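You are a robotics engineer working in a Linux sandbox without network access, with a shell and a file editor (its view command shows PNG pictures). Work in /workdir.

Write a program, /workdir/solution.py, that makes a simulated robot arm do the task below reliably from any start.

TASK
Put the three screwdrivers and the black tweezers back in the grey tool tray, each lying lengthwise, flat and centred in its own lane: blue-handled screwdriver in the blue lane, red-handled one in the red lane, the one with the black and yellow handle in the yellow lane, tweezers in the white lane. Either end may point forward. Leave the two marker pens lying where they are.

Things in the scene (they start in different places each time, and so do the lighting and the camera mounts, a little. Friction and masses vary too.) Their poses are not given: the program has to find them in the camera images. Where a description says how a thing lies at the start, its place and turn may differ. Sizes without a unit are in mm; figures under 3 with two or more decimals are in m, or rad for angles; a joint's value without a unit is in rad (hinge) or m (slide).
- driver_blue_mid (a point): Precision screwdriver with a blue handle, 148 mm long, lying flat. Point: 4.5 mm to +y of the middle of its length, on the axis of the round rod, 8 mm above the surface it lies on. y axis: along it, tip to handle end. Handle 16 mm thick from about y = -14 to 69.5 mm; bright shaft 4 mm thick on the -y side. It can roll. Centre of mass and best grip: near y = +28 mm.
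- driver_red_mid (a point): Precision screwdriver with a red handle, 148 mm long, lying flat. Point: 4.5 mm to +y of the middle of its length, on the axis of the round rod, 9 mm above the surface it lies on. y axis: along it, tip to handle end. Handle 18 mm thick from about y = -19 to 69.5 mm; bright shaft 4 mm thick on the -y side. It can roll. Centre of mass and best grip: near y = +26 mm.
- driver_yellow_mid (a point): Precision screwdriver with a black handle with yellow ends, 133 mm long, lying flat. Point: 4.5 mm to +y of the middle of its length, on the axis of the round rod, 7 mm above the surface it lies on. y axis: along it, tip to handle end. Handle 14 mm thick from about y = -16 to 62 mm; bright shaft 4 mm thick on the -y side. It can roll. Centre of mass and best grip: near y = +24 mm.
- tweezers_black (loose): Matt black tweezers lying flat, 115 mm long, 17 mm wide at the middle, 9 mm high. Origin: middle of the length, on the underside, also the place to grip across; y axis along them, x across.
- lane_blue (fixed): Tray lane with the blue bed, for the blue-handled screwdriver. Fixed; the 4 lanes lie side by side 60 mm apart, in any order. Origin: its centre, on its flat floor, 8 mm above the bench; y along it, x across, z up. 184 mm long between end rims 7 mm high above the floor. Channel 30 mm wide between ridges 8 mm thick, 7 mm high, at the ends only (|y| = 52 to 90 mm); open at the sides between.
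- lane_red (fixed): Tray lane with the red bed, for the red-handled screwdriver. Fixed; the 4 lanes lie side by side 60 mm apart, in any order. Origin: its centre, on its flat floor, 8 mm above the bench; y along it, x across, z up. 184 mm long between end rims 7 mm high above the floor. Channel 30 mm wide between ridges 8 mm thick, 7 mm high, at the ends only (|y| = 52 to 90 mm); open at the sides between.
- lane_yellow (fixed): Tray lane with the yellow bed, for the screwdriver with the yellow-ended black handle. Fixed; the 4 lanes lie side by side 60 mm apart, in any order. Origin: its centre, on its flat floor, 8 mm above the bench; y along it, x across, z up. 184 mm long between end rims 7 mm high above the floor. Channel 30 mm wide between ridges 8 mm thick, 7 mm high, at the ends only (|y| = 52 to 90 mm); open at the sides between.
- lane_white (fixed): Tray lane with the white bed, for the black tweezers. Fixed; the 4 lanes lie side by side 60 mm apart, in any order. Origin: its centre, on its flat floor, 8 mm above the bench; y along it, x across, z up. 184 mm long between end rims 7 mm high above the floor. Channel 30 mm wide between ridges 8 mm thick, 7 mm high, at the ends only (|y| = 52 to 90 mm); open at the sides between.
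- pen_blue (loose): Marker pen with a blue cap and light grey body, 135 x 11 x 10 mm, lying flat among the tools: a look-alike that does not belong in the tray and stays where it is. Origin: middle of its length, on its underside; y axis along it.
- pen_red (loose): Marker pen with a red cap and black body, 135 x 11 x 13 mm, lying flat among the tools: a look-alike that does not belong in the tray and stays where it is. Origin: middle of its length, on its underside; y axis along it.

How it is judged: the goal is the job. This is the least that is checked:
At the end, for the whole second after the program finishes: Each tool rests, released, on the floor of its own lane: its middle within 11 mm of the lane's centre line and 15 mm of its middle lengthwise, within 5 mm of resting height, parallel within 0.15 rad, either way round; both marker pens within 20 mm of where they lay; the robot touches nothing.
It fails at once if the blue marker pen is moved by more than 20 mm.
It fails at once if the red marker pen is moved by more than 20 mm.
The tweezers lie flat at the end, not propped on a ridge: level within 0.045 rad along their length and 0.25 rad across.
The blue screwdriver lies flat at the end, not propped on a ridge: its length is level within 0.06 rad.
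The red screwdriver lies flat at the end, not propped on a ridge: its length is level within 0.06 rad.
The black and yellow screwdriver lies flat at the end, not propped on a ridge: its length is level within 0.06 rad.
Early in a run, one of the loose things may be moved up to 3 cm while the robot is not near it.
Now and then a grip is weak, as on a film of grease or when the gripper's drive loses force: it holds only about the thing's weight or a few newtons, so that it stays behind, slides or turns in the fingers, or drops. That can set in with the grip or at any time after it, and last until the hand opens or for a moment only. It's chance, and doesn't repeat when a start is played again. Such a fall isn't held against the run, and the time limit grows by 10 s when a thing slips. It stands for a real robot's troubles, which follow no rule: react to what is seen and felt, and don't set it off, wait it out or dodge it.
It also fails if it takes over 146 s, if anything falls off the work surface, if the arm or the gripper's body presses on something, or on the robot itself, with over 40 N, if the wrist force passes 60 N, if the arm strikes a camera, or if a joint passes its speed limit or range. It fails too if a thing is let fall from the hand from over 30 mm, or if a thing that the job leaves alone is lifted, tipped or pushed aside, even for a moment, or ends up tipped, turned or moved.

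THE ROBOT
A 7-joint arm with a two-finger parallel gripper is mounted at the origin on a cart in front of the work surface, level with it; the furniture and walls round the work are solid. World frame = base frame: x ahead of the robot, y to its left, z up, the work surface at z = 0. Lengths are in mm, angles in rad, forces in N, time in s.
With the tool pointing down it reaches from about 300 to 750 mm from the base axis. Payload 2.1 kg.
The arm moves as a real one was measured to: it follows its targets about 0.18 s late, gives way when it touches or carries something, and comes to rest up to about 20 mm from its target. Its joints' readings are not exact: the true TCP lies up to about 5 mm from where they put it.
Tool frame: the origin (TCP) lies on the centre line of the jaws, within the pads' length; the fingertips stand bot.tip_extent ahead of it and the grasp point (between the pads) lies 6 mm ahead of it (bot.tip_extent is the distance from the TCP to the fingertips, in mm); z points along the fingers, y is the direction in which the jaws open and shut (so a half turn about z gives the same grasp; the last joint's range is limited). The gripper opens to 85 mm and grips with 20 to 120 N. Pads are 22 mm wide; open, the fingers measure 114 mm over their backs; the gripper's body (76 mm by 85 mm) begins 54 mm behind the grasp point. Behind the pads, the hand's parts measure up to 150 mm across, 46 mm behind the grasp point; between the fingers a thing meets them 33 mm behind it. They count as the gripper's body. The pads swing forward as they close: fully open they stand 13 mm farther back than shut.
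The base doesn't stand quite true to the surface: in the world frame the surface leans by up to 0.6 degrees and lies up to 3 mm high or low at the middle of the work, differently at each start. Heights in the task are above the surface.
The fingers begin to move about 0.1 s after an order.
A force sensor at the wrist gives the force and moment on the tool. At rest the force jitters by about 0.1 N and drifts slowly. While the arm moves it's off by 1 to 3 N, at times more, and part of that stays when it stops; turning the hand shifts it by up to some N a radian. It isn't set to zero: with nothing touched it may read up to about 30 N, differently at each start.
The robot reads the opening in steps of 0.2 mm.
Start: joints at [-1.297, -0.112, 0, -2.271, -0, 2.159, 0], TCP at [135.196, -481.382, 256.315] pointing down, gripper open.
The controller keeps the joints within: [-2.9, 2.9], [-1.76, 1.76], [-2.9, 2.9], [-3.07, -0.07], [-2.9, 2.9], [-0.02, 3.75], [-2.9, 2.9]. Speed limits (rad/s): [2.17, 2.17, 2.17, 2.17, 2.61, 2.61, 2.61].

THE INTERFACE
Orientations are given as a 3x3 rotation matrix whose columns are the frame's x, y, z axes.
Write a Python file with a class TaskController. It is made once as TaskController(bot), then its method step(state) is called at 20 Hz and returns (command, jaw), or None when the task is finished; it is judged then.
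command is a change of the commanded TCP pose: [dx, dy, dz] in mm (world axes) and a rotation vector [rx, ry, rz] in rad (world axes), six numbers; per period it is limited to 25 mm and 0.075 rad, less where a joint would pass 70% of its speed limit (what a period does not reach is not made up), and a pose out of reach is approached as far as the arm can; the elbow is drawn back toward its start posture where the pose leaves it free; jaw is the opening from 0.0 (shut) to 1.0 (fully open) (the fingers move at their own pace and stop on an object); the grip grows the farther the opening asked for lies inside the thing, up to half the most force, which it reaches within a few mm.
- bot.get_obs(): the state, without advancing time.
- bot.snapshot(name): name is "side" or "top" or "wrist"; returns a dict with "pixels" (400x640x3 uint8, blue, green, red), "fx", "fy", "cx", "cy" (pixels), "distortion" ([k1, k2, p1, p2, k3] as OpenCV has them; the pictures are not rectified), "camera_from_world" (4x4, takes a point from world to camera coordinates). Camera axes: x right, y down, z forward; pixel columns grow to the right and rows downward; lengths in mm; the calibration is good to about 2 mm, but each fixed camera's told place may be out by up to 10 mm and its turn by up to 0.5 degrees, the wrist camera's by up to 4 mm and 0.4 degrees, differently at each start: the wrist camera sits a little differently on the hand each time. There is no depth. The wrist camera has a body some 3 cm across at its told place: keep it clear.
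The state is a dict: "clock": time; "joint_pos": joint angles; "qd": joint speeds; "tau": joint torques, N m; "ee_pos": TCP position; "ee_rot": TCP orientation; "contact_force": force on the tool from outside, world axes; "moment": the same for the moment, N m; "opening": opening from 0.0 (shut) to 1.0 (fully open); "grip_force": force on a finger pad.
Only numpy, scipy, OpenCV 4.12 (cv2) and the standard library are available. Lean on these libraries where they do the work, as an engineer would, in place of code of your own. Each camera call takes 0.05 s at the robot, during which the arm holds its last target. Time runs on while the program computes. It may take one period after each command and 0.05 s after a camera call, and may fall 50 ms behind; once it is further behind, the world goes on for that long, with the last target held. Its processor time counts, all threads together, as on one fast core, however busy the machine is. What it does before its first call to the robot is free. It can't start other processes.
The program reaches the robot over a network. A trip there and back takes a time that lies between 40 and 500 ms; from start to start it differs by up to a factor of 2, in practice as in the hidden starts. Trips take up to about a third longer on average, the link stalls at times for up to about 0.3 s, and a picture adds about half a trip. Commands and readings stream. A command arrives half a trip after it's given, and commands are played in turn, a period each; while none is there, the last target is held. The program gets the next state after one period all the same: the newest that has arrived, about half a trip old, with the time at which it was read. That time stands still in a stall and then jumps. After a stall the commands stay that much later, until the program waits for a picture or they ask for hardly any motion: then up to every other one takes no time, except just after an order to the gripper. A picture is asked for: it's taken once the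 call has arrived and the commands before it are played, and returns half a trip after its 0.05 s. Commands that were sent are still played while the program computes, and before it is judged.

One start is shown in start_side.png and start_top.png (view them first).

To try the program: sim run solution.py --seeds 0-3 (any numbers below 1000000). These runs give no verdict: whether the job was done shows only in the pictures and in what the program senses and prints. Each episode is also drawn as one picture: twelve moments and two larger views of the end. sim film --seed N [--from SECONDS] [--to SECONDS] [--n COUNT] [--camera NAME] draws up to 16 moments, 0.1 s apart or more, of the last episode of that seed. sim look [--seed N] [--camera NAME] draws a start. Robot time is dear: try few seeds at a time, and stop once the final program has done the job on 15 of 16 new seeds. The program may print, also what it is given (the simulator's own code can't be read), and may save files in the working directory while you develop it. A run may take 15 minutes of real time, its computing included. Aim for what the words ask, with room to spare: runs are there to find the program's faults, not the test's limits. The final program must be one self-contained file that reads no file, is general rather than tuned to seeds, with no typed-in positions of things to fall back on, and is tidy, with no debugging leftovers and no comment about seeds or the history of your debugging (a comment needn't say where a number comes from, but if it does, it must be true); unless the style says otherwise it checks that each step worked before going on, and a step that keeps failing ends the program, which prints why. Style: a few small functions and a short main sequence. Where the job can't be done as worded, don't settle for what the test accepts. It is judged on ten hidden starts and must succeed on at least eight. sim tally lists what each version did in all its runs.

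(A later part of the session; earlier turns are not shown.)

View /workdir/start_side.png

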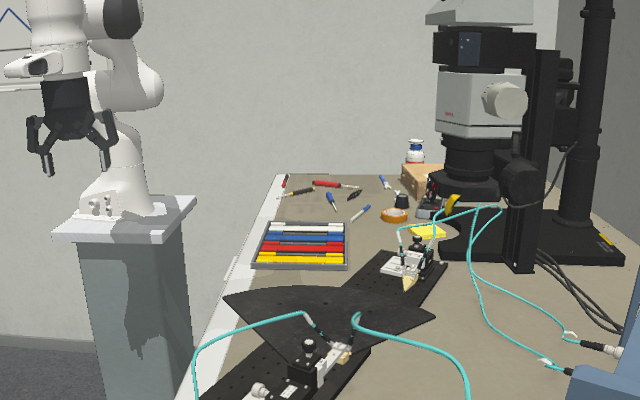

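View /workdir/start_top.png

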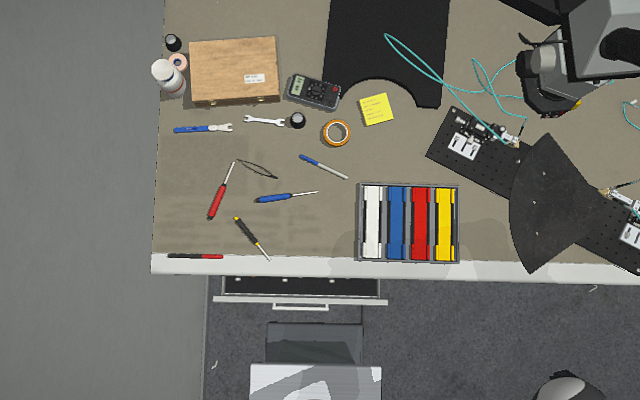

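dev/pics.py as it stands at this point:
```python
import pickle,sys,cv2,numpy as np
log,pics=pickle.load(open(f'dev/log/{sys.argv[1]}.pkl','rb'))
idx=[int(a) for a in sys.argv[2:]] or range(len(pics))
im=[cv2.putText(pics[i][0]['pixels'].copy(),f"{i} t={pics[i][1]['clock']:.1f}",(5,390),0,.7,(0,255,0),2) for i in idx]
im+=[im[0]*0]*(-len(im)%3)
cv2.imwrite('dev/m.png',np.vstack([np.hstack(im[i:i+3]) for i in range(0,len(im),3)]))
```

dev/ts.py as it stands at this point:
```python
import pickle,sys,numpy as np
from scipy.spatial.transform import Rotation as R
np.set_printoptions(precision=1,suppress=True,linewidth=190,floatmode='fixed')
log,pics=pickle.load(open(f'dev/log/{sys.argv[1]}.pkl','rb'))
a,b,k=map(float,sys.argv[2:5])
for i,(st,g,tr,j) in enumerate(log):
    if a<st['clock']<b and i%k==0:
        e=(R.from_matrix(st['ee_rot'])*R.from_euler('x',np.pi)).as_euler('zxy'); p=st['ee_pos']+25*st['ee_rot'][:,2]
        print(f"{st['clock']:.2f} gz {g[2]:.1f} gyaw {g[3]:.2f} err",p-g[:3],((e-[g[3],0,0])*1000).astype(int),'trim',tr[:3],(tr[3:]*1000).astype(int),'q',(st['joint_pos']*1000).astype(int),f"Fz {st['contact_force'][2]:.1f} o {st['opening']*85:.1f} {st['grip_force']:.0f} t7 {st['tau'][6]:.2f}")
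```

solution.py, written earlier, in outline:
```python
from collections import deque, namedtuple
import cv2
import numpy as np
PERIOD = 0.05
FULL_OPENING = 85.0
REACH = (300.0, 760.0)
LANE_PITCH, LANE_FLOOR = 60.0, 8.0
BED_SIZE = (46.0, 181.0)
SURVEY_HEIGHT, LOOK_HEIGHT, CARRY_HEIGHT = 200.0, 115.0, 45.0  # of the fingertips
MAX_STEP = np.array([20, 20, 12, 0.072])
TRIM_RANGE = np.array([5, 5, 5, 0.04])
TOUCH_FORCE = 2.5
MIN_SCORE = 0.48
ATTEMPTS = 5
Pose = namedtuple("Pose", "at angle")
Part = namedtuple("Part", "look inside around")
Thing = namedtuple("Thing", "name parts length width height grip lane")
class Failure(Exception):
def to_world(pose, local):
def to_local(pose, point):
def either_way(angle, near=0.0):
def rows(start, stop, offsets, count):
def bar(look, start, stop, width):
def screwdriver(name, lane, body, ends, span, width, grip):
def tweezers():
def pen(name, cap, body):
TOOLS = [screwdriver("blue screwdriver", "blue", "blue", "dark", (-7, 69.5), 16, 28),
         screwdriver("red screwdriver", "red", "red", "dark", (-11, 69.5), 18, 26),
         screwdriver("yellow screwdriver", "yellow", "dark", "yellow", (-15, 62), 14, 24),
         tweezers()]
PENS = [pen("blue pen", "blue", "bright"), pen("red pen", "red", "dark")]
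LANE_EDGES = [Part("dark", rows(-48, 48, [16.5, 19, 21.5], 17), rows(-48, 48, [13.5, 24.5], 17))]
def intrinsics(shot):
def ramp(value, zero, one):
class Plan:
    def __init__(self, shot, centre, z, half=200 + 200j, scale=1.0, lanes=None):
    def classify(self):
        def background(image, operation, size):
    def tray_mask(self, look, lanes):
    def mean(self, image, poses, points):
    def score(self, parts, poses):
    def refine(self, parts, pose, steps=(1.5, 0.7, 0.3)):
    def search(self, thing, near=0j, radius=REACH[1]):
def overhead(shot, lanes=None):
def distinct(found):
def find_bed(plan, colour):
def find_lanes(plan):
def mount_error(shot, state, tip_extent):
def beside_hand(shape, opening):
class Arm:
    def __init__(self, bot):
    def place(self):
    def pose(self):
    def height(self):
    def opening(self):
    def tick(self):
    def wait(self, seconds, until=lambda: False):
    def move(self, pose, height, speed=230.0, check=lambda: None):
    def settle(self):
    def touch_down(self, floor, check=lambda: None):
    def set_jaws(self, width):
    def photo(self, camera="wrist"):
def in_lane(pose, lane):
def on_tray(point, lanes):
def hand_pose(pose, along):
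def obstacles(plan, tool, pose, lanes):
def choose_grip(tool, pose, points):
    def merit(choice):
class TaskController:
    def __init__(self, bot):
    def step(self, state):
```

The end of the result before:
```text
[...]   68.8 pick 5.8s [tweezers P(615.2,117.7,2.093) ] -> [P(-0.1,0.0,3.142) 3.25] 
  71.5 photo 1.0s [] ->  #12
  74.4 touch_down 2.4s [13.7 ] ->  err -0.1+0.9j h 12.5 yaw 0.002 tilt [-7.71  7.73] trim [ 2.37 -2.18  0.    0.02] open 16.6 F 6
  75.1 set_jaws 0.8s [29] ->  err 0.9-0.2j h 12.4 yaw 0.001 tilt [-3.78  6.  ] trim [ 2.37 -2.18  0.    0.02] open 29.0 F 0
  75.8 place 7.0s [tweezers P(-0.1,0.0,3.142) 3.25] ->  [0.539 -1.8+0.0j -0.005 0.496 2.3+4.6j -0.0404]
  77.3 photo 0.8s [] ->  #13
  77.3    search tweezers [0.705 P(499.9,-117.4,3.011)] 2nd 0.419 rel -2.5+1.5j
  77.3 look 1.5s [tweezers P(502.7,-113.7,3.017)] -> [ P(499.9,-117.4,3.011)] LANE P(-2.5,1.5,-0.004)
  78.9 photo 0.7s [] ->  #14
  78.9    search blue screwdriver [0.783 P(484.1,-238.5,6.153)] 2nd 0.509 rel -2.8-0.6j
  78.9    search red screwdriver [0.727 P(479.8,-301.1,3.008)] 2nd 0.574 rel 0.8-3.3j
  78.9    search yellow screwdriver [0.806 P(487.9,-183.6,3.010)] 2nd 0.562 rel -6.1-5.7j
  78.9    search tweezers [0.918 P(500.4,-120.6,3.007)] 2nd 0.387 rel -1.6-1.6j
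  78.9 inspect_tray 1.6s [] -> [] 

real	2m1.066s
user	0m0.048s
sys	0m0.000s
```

```bash
cd /workdir; python3 dev/pics.py 0417 1 3 4 6 7 9 10 12 13 14 2 11; python3 dev/ts.py 0417 17 23 4;  python3 dev/ts.py 0417 67 75 4 | cut -c1-60,150-
```

View /workdir/dev/m.png

View /workdir/pics/film_12_0.png

```text
17.37 gz 48.0 gyaw -0.13 err [3.6 8.4 0.3] [-31  -3  -6] trim [7.5 7.1 0.0] [-15] q [ -408   314  -140 -2266    82  2583  -453] Fz -13.0 o 15.4 61 t7 -0.35
17.57 gz 45.5 gyaw -0.13 err [3.7 6.8 2.6] [-30  -2  -7] trim [7.5 7.1 0.0] [-15] q [ -412   314  -135 -2266    82  2583  -453] Fz -13.5 o 15.4 61 t7 -0.22
17.77 gz 45.5 gyaw -0.13 err [ 4.3 10.0  0.5] [-26   2  -5] trim [7.5 7.1 0.0] [-15] q [ -417   317  -125 -2266    82  2583  -453] Fz -13.0 o 15.4 61 t7 -0.08
17.98 gz 45.5 gyaw -0.13 err [ 4.3 11.8 -1.3] [-23   5  -3] trim [7.5 7.1 0.0] [-15] q [ -424   320  -116 -2266    81  2583  -453] Fz -12.7 o 15.4 61 t7 -0.01
18.18 gz 45.5 gyaw -0.13 err [ 4.0 11.5 -1.5] [-21   5  -3] trim [6.7 6.0 0.0] [-9] q [ -432   320  -109 -2266    77  2583  -453] Fz -13.1 o 15.4 61 t7 0.02
18.38 gz 45.5 gyaw -0.13 err [ 3.6 11.1 -1.6] [-19   5  -2] trim [5.6 4.6 0.0] [-1] q [ -440   321  -102 -2266    72  2583  -453] Fz -12.7 o 15.4 61 t7 -0.05
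18.56 gz 45.5 gyaw -0.13 err [ 2.8 10.0 -1.7] [-18   5  -1] trim [4.8 3.2 0.0] [4] q [ -449   321   -95 -2266    67  2583  -453] Fz -12.6 o 15.4 61 t7 -0.22
18.77 gz 45.5 gyaw -0.13 err [ 1.8  8.5 -1.8] [-16   4  -1] trim [4.1 1.8 0.0] [11] q [ -459   321   -89 -2266    61  2583  -453] Fz -12.9 o 15.4 61 t7 -0.42
18.98 gz 45.5 gyaw -0.13 err [ 1.0  7.3 -1.9] [-15   4   0] trim [3.8 0.4 0.0] [16] q [ -468   320   -82 -2266    56  2583  -453] Fz -13.0 o 15.4 61 t7 -0.53
19.18 gz 45.5 gyaw -0.13 err [ 0.3  6.3 -2.0] [-10   4   0] trim [ 3.6 -1.0  0.0] [21] q [ -476   320   -77 -2266    53  2583  -458] Fz -12.8 o 15.4 61 t7 -0.55
19.37 gz 45.5 gyaw -0.13 err [-0.4  5.2 -2.0] [-5  4  0] trim [ 3.6 -2.4  0.0] [24] q [ -483   320   -72 -2266    50  2583  -463] Fz -13.2 o 15.4 61 t7 -0.51
19.56 gz 45.5 gyaw -0.13 err [-0.8  4.0 -1.9] [-2  4  0] trim [ 3.8 -3.6  0.0] [25] q [ -490   320   -68 -2265    48  2583  -467] Fz -12.7 o 15.4 61 t7 -0.55
19.77 gz 45.5 gyaw -0.13 err [-0.7  2.7 -1.4] [ 0  3 -1] trim [ 4.1 -4.5  0.0] [25] q [ -496   320   -64 -2264    45  2583  -470] Fz -12.8 o 15.4 61 t7 -0.52
19.97 gz 41.9 gyaw -0.13 err [-0.5  1.6  2.6] [ 0  2 -2] trim [ 4.2 -5.1  0.0] [25] q [ -501   321   -60 -2262    43  2583  -471] Fz -12.7 o 15.4 61 t7 -0.51
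20.17 gz 38.3 gyaw -0.13 err [-0.6  1.2  5.4] [ 1  3 -2] trim [ 4.3 -5.4  0.0] [24] q [ -506   323   -57 -2261    42  2583  -471] Fz -12.7 o 15.4 61 t7 -0.51
20.37 gz 34.7 gyaw -0.13 err [-1.5  1.3  5.7] [1 6 2] trim [ 4.7 -5.8  0.0] [24] q [ -510   331   -54 -2258    41  2583  -471] Fz -12.6 o 15.4 61 t7 -0.47
20.57 gz 31.1 gyaw -0.13 err [-2.1  1.5  5.5] [1 9 7] trim [ 5.2 -6.2  0.0] [23] q [ -513   340   -51 -2254    40  2583  -471] Fz -12.8 o 15.4 61 t7 -0.45
20.77 gz 27.5 gyaw -0.13 err [-2.1  1.3  6.0] [ 1 10  9] trim [ 5.8 -6.6  0.0] [23] q [ -516   349   -48 -2251    39  2586  -471] Fz -12.7 o 15.4 61 t7 -0.42
20.98 gz 23.9 gyaw -0.13 err [-1.5  0.8  5.9] [ 2 10  9] trim [ 6.3 -6.8  0.0] [22] q [ -519   359   -45 -2248    38  2593  -471] Fz -13.0 o 15.4 61 t7 -0.39
21.18 gz 20.3 gyaw -0.13 err [-1.0  0.4  5.9] [ 2 10  9] trim [ 6.6 -7.0  0.0] [21] q [ -521   369   -43 -2244    38  2599  -471] Fz -12.7 o 15.4 61 t7 -0.41
21.38 gz 16.7 gyaw -0.13 err [-0.6  0.1  5.9] [ 2 10  9] trim [ 6.9 -7.1  0.0] [20] q [ -524   378   -41 -2242    37  2606  -471] Fz -12.5 o 15.4 61 t7 -0.36
21.57 gz 13.1 gyaw -0.13 err [-0.3 -0.1  6.1] [ 3 10  9] trim [ 7.0 -7.0  0.0] [19] q [ -525   387   -39 -2240    37  2612  -471] Fz -13.1 o 15.4 61 t7 -0.31
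21.77 gz 18.0 gyaw -0.13 err [-0.1 -0.2  0.0] [ 3 10  9] trim [ 7.0 -7.0  0.0] [18] q [ -527   390   -37 -2238    36  2614  -471] Fz -9.9 o 15.4 61 t7 -0.29
21.98 gz 18.0 gyaw -0.13 err [-0.0 -0.2 -0.3] [ 3 10  9] trim [ 7.0 -7.0  0.0] [18] q [ -529   391   -36 -2238    36  2615  -471] Fz -9.7 o 16.9 24 t7 -0.23
22.15 gz 18.0 gyaw -0.13 err [ 0.7 -0.8  0.2] [ 4 10  8] trim [ 7.0 -7.0  0.0] [18] q [ -530   391   -35 -2237    35  2615  -471] Fz -12.5 o 30.0 0 t7 -0.22
22.37 gz 18.5 gyaw -0.13 err [ 1.0 -1.0 -0.1] [4 9 7] trim [ 7.0 -7.0  0.0] [18] q [ -531   391   -33 -2236    34  2615  -471] Fz -12.2 o 30.0 0 t7 -0.21
22.57 gz 28.5 gyaw -0.13 err [  1.0  -1.0 -10.1] [5 9 7] trim [ 7.0 -7.0  0.0] [18] q [ -532   391   -33 -2236    33  2615  -471] Fz -12.3 o 30.0 0 t7 -0.21
22.77 gz 43.5 gyaw -0.13 err [  1.0  -1.0 -25.1] [5 9 7] trim [ 7.0 -7.0  0.0] [18] q [ -533   391   -32 -2236    33  2615  -471] Fz -12.6 o 30.0 0 t7 -0.17
22.97 gz 50.5 gyaw -0.13 err [  2.5  -2.0 -31.0] [6 8 5] trim [ 7.0 -7.0  0.0] [18] q [ -534   391   -31 -2233    32  2615  -471] Fz -12.6 o 30.0 0 t7 -0.18
67.03 gz -1.3 gyaw -1.05 err [-1.2 -0.2  9.1] [ 0  9 16] tri0.46
67.23 gz -4.9 gyaw -1.05 err [-1.2 -0.1 10.6] [ 0  9 15] tri.44
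67.43 gz 8.7 gyaw -1.05 err [-1.2 -0.1 -3.0] [ 0  9 15] trim41
67.63 gz 8.7 gyaw -1.05 err [-1.3 -0.1 -3.1] [ 0  9 15] trim42
67.83 gz 8.7 gyaw -1.05 err [ 1.2  1.1 -1.6] [ 0 11  7] trim0.42
68.04 gz 10.3 gyaw -1.05 err [ 1.3  0.5 -3.3] [ 0 10  7] tri 0.45
68.24 gz 21.7 gyaw -1.05 err [  1.4   0.3 -14.7] [ 0 10  7] t7 0.41
68.43 gz 37.8 gyaw -1.05 err [  1.4   0.3 -30.8] [ 0 10  7] t7 0.39
68.63 gz 49.1 gyaw -1.05 err [  2.8   0.5 -39.3] [ 0 11  3] t7 0.41
68.84 gz 50.7 gyaw -1.04 err [  6.4   2.9 -26.3] [-7 12 -3] t7 0.42
69.03 gz 50.7 gyaw -0.98 err [ 14.5  18.0 -10.9] [-64  12  - 7 t7 0.43
69.24 gz 50.7 gyaw -0.88 err [28.3 45.3 -5.6] [-173   12   - 7 t7 -0.31
69.44 gz 50.7 gyaw -0.73 err [41.1 74.2 -8.3] [-289    7     7 t7 -0.63
69.64 gz 50.7 gyaw -0.57 err [49.6 88.3 -9.3] [-358    2   1 7 t7 -0.60
69.83 gz 50.7 gyaw -0.41 err [54.7 89.9 -8.8] [-391    1   1 7 t7 -0.49
70.03 gz 50.7 gyaw -0.27 err [51.7 81.6 -8.5] [-372    3   1 7 t7 -0.52
70.24 gz 50.7 gyaw -0.17 err [41.5 62.4 -8.0] [-303    5   1 7 t7 -0.45
70.43 gz 50.7 gyaw -0.13 err [28.5 38.5 -7.4] [-212    7   1 7 t7 -0.48
70.63 gz 50.7 gyaw -0.13 err [14.4 12.7 -6.9] [-108    7   1 7 t7 -0.47
70.83 gz 50.7 gyaw -0.13 err [ 6.9  0.4 -6.6] [-52   7  16] t7 -0.43
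71.03 gz 50.7 gyaw -0.13 err [ 5.7  0.1 -6.4] [-39   7  16] t7 -0.45
71.22 gz 50.5 gyaw -0.13 err [ 5.8  0.4 -6.2] [-36   8  16] t7 -0.49
71.73 gz 47.3 gyaw -0.13 err [ 5.4 -2.6 -2.9] [-35   8  16] t7 -0.48
71.94 gz 45.7 gyaw -0.13 err [ 4.9 -3.8 -1.9] [-35   7  15] t7 -0.42
72.13 gz 43.0 gyaw -0.13 err [ 4.1 -1.6 -0.4] [-31   7  15] t7 -0.36
72.33 gz 39.4 gyaw -0.13 err [ 3.8 -0.3  2.5] [-29   7  14] t7 -0.33
72.53 gz 35.8 gyaw -0.13 err [ 3.0 -0.1  5.1] [-29   7  13] 7 -0.33
72.73 gz 32.2 gyaw -0.13 err [1.8 0.4 7.0] [-28   7  12] tri.50
72.93 gz 28.6 gyaw -0.13 err [0.8 0.8 7.4] [-21   7  11] tri0.51
73.13 gz 25.0 gyaw -0.13 err [0.2 1.0 7.1] [-11   7  11] tri0.50
73.33 gz 21.4 gyaw -0.13 err [0.0 1.1 7.1] [-4  7 11] trim [0.50
73.54 gz 17.8 gyaw -0.13 err [-0.1  1.3  6.9] [ 0  8 11] tri7 -0.50
73.73 gz 14.2 gyaw -0.13 err [-0.3  1.3  7.1] [ 2  8 11] tri7 -0.52
73.93 gz 10.6 gyaw -0.13 err [-0.6  1.5  7.1] [ 2  8 11] tri7 -0.52
74.13 gz 7.0 gyaw -0.13 err [-0.8  1.5  7.1] [ 2  8 11] trim -0.47
74.34 gz 3.4 gyaw -0.13 err [-0.1  1.0  9.1] [2 7 8] trim [ 47
74.38 gz 12.5 gyaw -0.13 err [-0.0  0.9  0.0] [1 7 7] trim [.50
74.73 gz 12.5 gyaw -0.13 err [ 0.9  0.3 -0.1] [1 6 4] trim [.48
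74.93 gz 12.5 gyaw -0.13 err [ 1.1  0.6 -0.1] [1 6 3] trim [0.50
```

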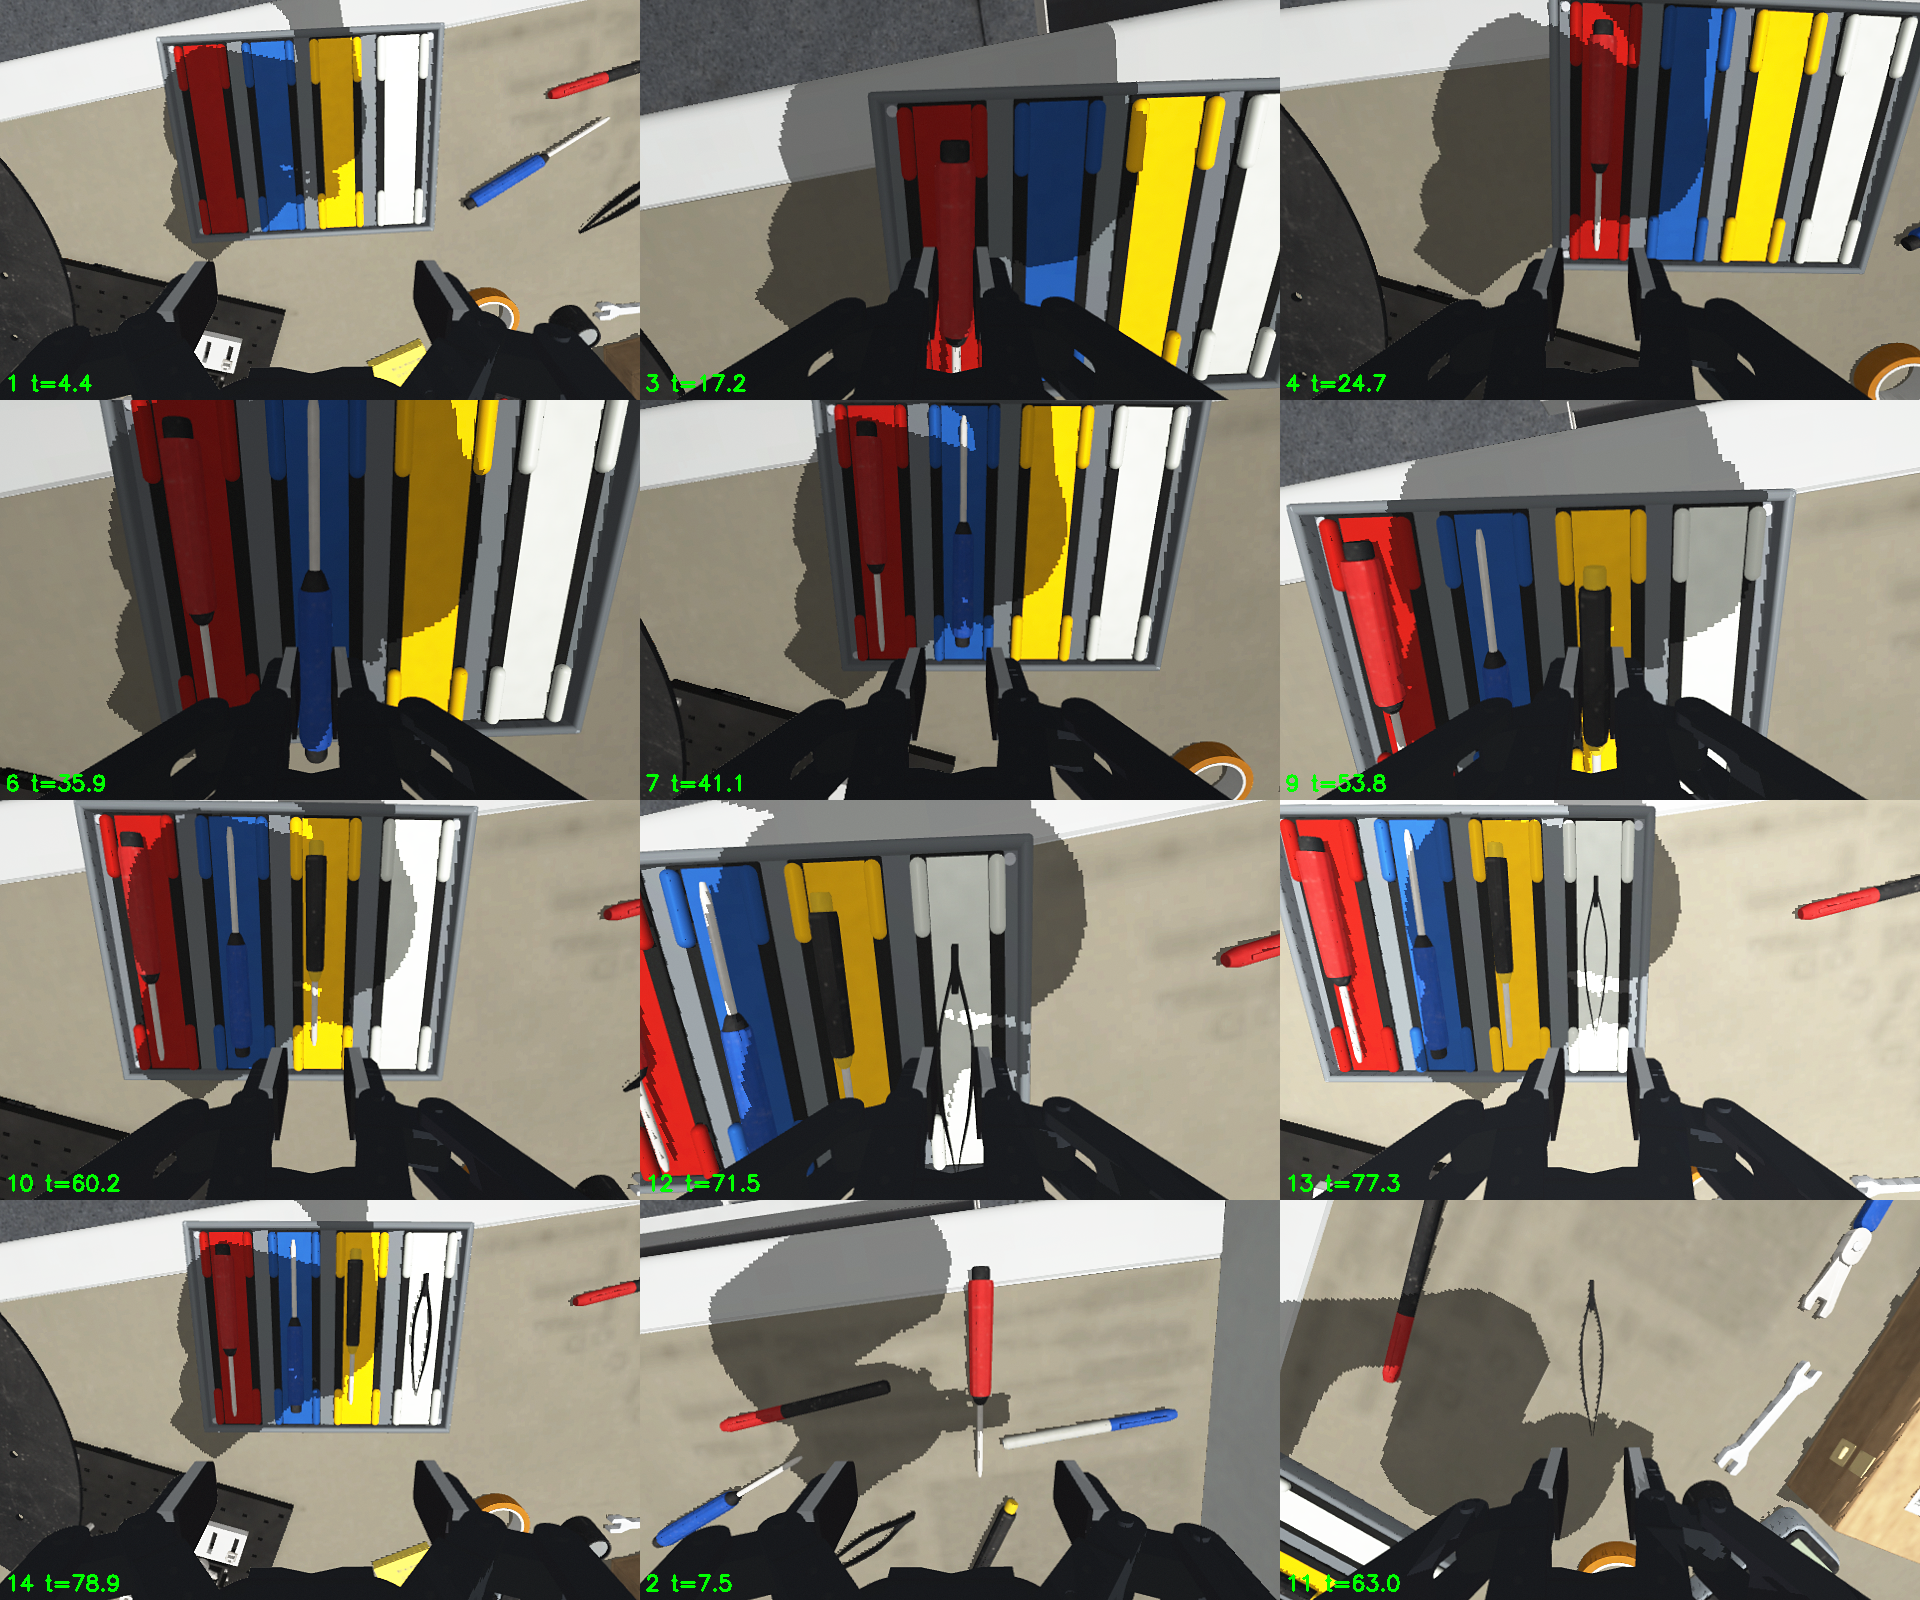

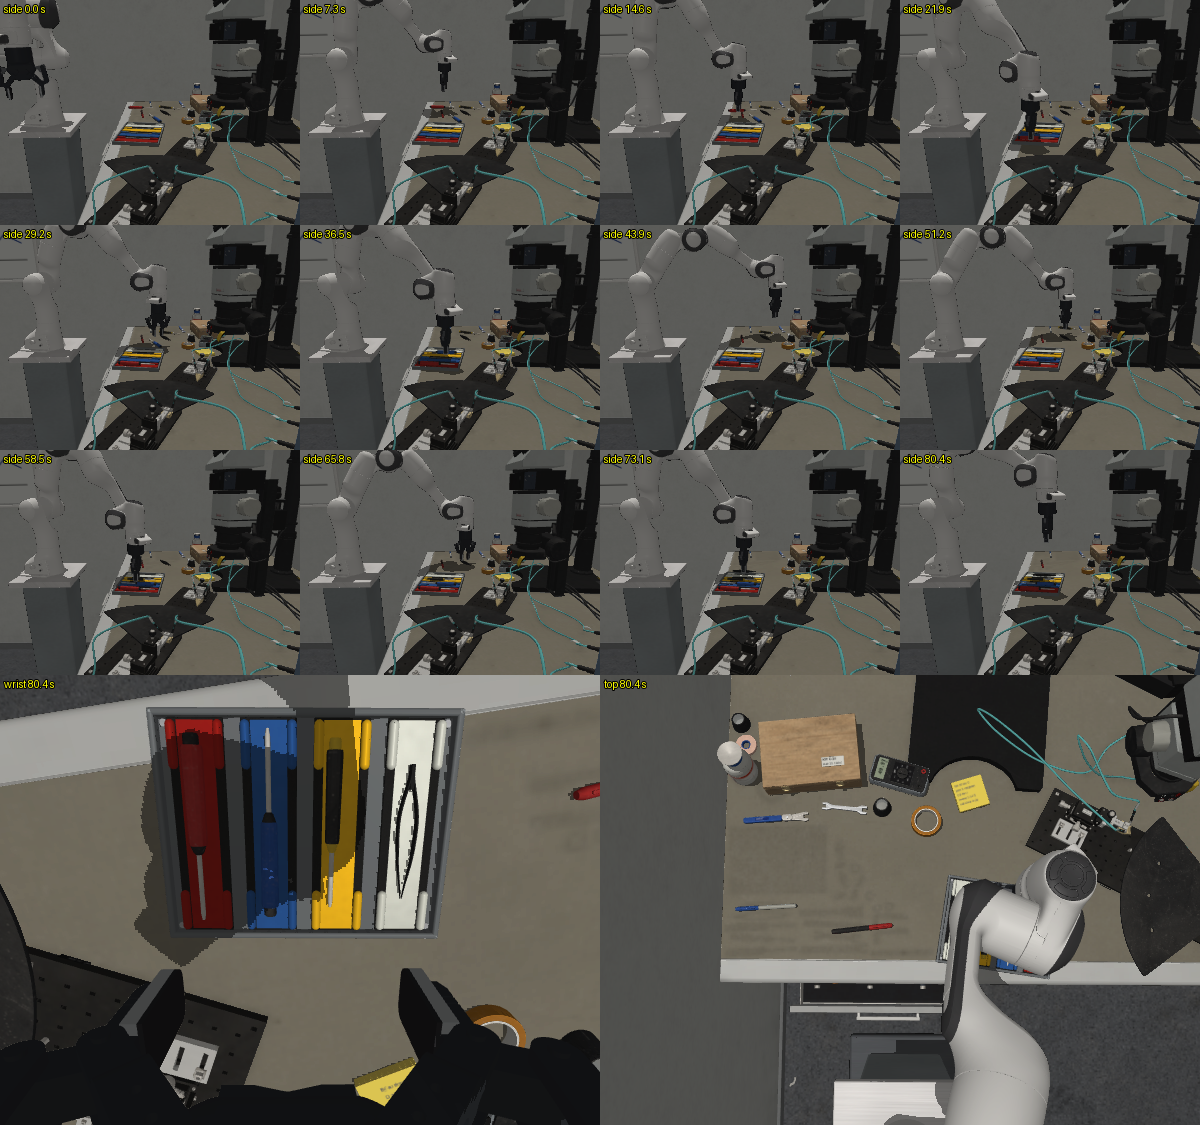

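```bash
cd /workdir; cat > dev/cal.py <<'E'
import sys,pickle; sys.path.insert(0,'.')
from solution import *
np.set_printoptions(precision=3,suppress=True,linewidth=170)
log,pics=pickle.load(open(f'dev/log/{sys.argv[1]}.pkl','rb'))
lanes={k:Pose(*v) for k,v in pics[-1][2].items()}
tray=Pose(np.mean([l.at for l in lanes.values()]),lanes['red'].angle)
def col(p): return np.dstack([p.looks[c] for c in('blue','yellow','red')])
ref=Plan(pics[1][0],tray.at,13); ims=[]
for i,(s,st,_,b) in enumerate(pics):
    if i==0 or abs(complex(*st['ee_pos'][:2])-tray.at)>130: continue
    p=Plan(s,tray.at,13); vis=np.uint8(p.support['red']-p.looks['red']<.1)
    A=np.eye(2,3,dtype='f4'); cc,A=cv2.findTransformECC(col(ref).max(2),col(p).max(2),A,cv2.MOTION_AFFINE,(3,100,1e-5),cv2.erode(vis,np.ones((5,5))),5)
    T=np.eye(4);T[:3,:3]=st['ee_rot'];T[:3,3]=st['ee_pos']; C=np.linalg.inv(s['camera_from_world']); n=C[:2,3]-[p.corner.real,p.corner.imag]
    print(i,C[:3,3].round(),'shift at nadir',(A@np.r_[n,1]-n).round(1),A[:,:2].ravel(),round(cc,2),(np.linalg.inv(T)@C)[:3,3].round(1),st['joint_pos'].round(2))
E
python3 dev/cal.py 0417
```

```text
1 [ 449. -187.  340.] shift at nadir [0. 0.] [1. 0. 0. 1.] 1.0 [ -74.6   -3.5 -118.4] [-0.62  0.1   0.25 -2.11 -0.03  2.22 -0.18]
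3 [ 386. -268.  191.] shift at nadir [0.6 6.9] [ 0.989 -0.006 -0.01   0.998] 0.99 [ -74.6   -3.5 -118.5] [-0.4   0.31 -0.14 -2.27  0.08  2.58 -0.45]
4 [ 440. -294.  254.] shift at nadir [-0.8  3.6] [ 0.991 -0.011  0.     0.992] 0.98 [ -74.5   -3.6 -118.4] [-0.53  0.33 -0.   -2.04  0.03  2.37 -0.46]
6 [ 443. -227.  187.] shift at nadir [0.6 4.5] [ 1.006 -0.003  0.002  1.001] 0.96 [ -74.5   -3.6 -118.4] [-0.48  0.39  0.04 -2.15 -0.02  2.54 -0.28]
7 [ 451. -230.  255.] shift at nadir [-0.4  2.8] [ 0.999 -0.013  0.002  1.   ] 0.95 [ -74.5   -3.6 -118.4] [-0.45  0.27  0.02 -2.11 -0.02  2.39 -0.3 ]
9 [ 404. -158.  190.] shift at nadir [2.2 5.8] [ 0.995 -0.009  0.016  1.024] 0.9 [ -74.6   -3.5 -118.4] [-0.26  0.25 -0.08 -2.36  0.02  2.6  -0.21]
10 [ 451. -173.  254.] shift at nadir [1.3 2.7] [ 1.006 -0.003  0.003  1.009] 0.91 [ -74.5   -3.6 -118.4] [-0.33  0.22 -0.01 -2.19  0.02  2.42 -0.24]
12 [ 437. -104.  189.] shift at nadir [3.5 5.5] [ 1.025 -0.006  0.017  1.023] 0.88 [ -74.5   -3.6 -118.4] [-0.26  0.29  0.03 -2.31 -0.01  2.58 -0.06]
13 [ 460. -107.  254.] shift at nadir [3.  4.2] [ 1.011 -0.002  0.004  1.027] 0.89 [ -74.5   -3.6 -118.4] [-0.24  0.2   0.02 -2.23 -0.01  2.43 -0.1 ]
14 [ 453. -203.  338.] shift at nadir [-0.5  0.4] [ 1.001 -0.001 -0.     1.001] 0.93 [ -74.6   -3.5 -118.4] [-0.33  0.13 -0.05 -2.08 -0.01  2.21 -0.26]
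```

```bash
cd /workdir; cat > dev/ba.py <<'E'
import sys,pickle,itertools; sys.path.insert(0,'.')
from solution import *
from scipy.optimize import least_squares
from scipy.spatial.transform import Rotation as R
np.set_printoptions(precision=2,suppress=True,linewidth=170)
log,pics=pickle.load(open('dev/p1.pkl','rb'))
# hand-picked landmarks: name -> {picture: pixel}
L={'bluetip':{2:(605,208),4:(239,159),6:(252,206),7:(323,156),8:(289,273)},
'redpen_cap':{2:(554,181),4:(183,128),6:(155,158),7:(355,46)},
'redpen_mid':{2:(607,172),4:(232,121),6:(238,145),7:(382,136),8:(233,272)},
'redpen_end':{4:(311,113),6:(377,122),7:(419,254),8:(232,145)},
'redtip':{4:(367,187),6:(469,247),8:(385,68)},
'bluecollar':{2:(548,232),4:(187,183),6:(166,249),7:(253,64),9:(542,116),10:(609,132)},
'tw':{4:(313,213),8:(411,176)},
'rivet':{2:(428,257),9:(280,181),10:(273,209)}}
def world(x,i,uv,z):
    s=pics[i][1]; C=np.linalg.inv(s['camera_from_world'])
    r=np.r_[cv2.undistortPoints(np.array([[uv]],float),intrinsics(s),s['distortion'])[0,0],1]
    d=C[:3,:3]@R.from_rotvec(x[:3]/1000).apply(r); o=C[:3,3]+C[:3,:3]@x[3:6]
    return (o+d*(z-o[2])/d[2])[:2]
def res(x):
    out=[]
    for k,(n,o) in enumerate(L.items()):
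        P=np.array([world(x,i,uv,x[6+k]) for i,uv in o.items()]); out+=list((P-P.mean(0)).ravel())
    return np.r_[out,(x[6:]-11)/5]
x0=np.r_[np.zeros(6),np.full(len(L),11.)]
r=least_squares(res,x0); print(res(x0).std(),r.fun.std(),r.x)
for n,o in L.items(): print(n,[world(x0,i,uv,11) for i,uv in o.items()])
for n,s,st in pics:
    if n=='wrist':
        T=np.eye(4);T[:3,:3]=st['ee_rot'];T[:3,3]=st['ee_pos']; print(np.linalg.inv(s['camera_from_world']@T)[:3,2]*1000, st['ee_rot'][:2,2]*1000)
log,pics=pickle.load(open('dev/log/0417.pkl','rb'))
for s,st,_,_ in pics[1:]:
        T=np.eye(4);T[:3,:3]=st['ee_rot'];T[:3,3]=st['ee_pos']; print(np.linalg.inv(s['camera_from_world']@T)[:3,2]*1000, st['ee_rot'][:2,2]*1000)
E
python3 dev/ba.py
```

```text
4.435485844707367 2.1047664984947185 [-16.77  10.8   36.09  -1.2   -8.01  -0.39  14.23  10.91  13.26  13.4   17.23  16.06   6.79   2.84]
bluetip [array([519.71,  84.57]), array([532.48,  82.38]), array([531.22,  87.16]), array([526.65,  92.65]), array([526.41,  83.19])]
redpen_cap [array([489.1,  25.2]), array([499.52,  24.88]), array([498.69,  28.97]), array([495.78,  34.6 ])]
redpen_mid [array([481.15,  78.1 ]), array([491.8 ,  77.53]), array([491.72,  81.61]), array([488.74,  88.08]), array([488.38,  75.9 ])]
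redpen_end [array([482.8 , 161.13]), array([479.6 , 166.76]), array([476.54, 171.89]), array([476.71, 162.76])]
redtip [array([563.17, 224.19]), array([562.9 , 230.61]), array([557.72, 224.7 ])]
bluecollar [array([544.99,  28.63]), array([560.11,  22.54]), array([560.52,  26.57]), array([555.18,  31.89]), array([551.16,  30.39]), array([551.23,  32.33])]
tw [array([594.74, 163.48]), array([589.76, 166.26])]
rivet [array([570.25, -97.71]), array([ 598.91, -100.95]), array([ 598.57, -100.17])]
[287.81   1.25 957.69] [-0.95  3.43]
[287.82   1.25 957.68] [ 1.54 11.07]
[287.73   0.83 957.71] [11.46  9.33]
[287.71   0.88 957.72] [-10.79  -2.39]
[288.76   1.04 957.4 ] [-8.02 -4.93]
[287.83   1.04 957.68] [-11.04   2.89]
[287.94   0.82 957.65] [12.76  2.43]
[287.82   1.23 957.68] [-10.38  -6.38]
[287.63   1.48 957.74] [-17.96  -1.39]
[288.04   0.67 957.62] [7.66 2.36]
[287.13  -0.18 957.89] [-10.5  -6.4]
[287.35   2.53 957.82] [ 6.01 -4.76]
[287.81   1.22 957.69] [15.67 10.01]
[287.83   1.23 957.68] [-15.73  14.7 ]
[287.8    1.31 957.69] [4.94 3.79]
[287.88   1.19 957.67] [ 5.49 -8.57]
[287.05   0.37 957.92] [4.89 8.15]
[287.77   1.44 957.7 ] [-23.22  -5.94]
[287.88   1.26 957.67] [10.42  4.52]
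[287.74   1.21 957.71] [ 6.12 15.84]
[287.8    1.29 957.69] [-16.63   8.11]
[287.86   1.2  957.67] [ 8.28 -1.87]
[287.82   1.28 957.68] [  2.55 -14.28]
```

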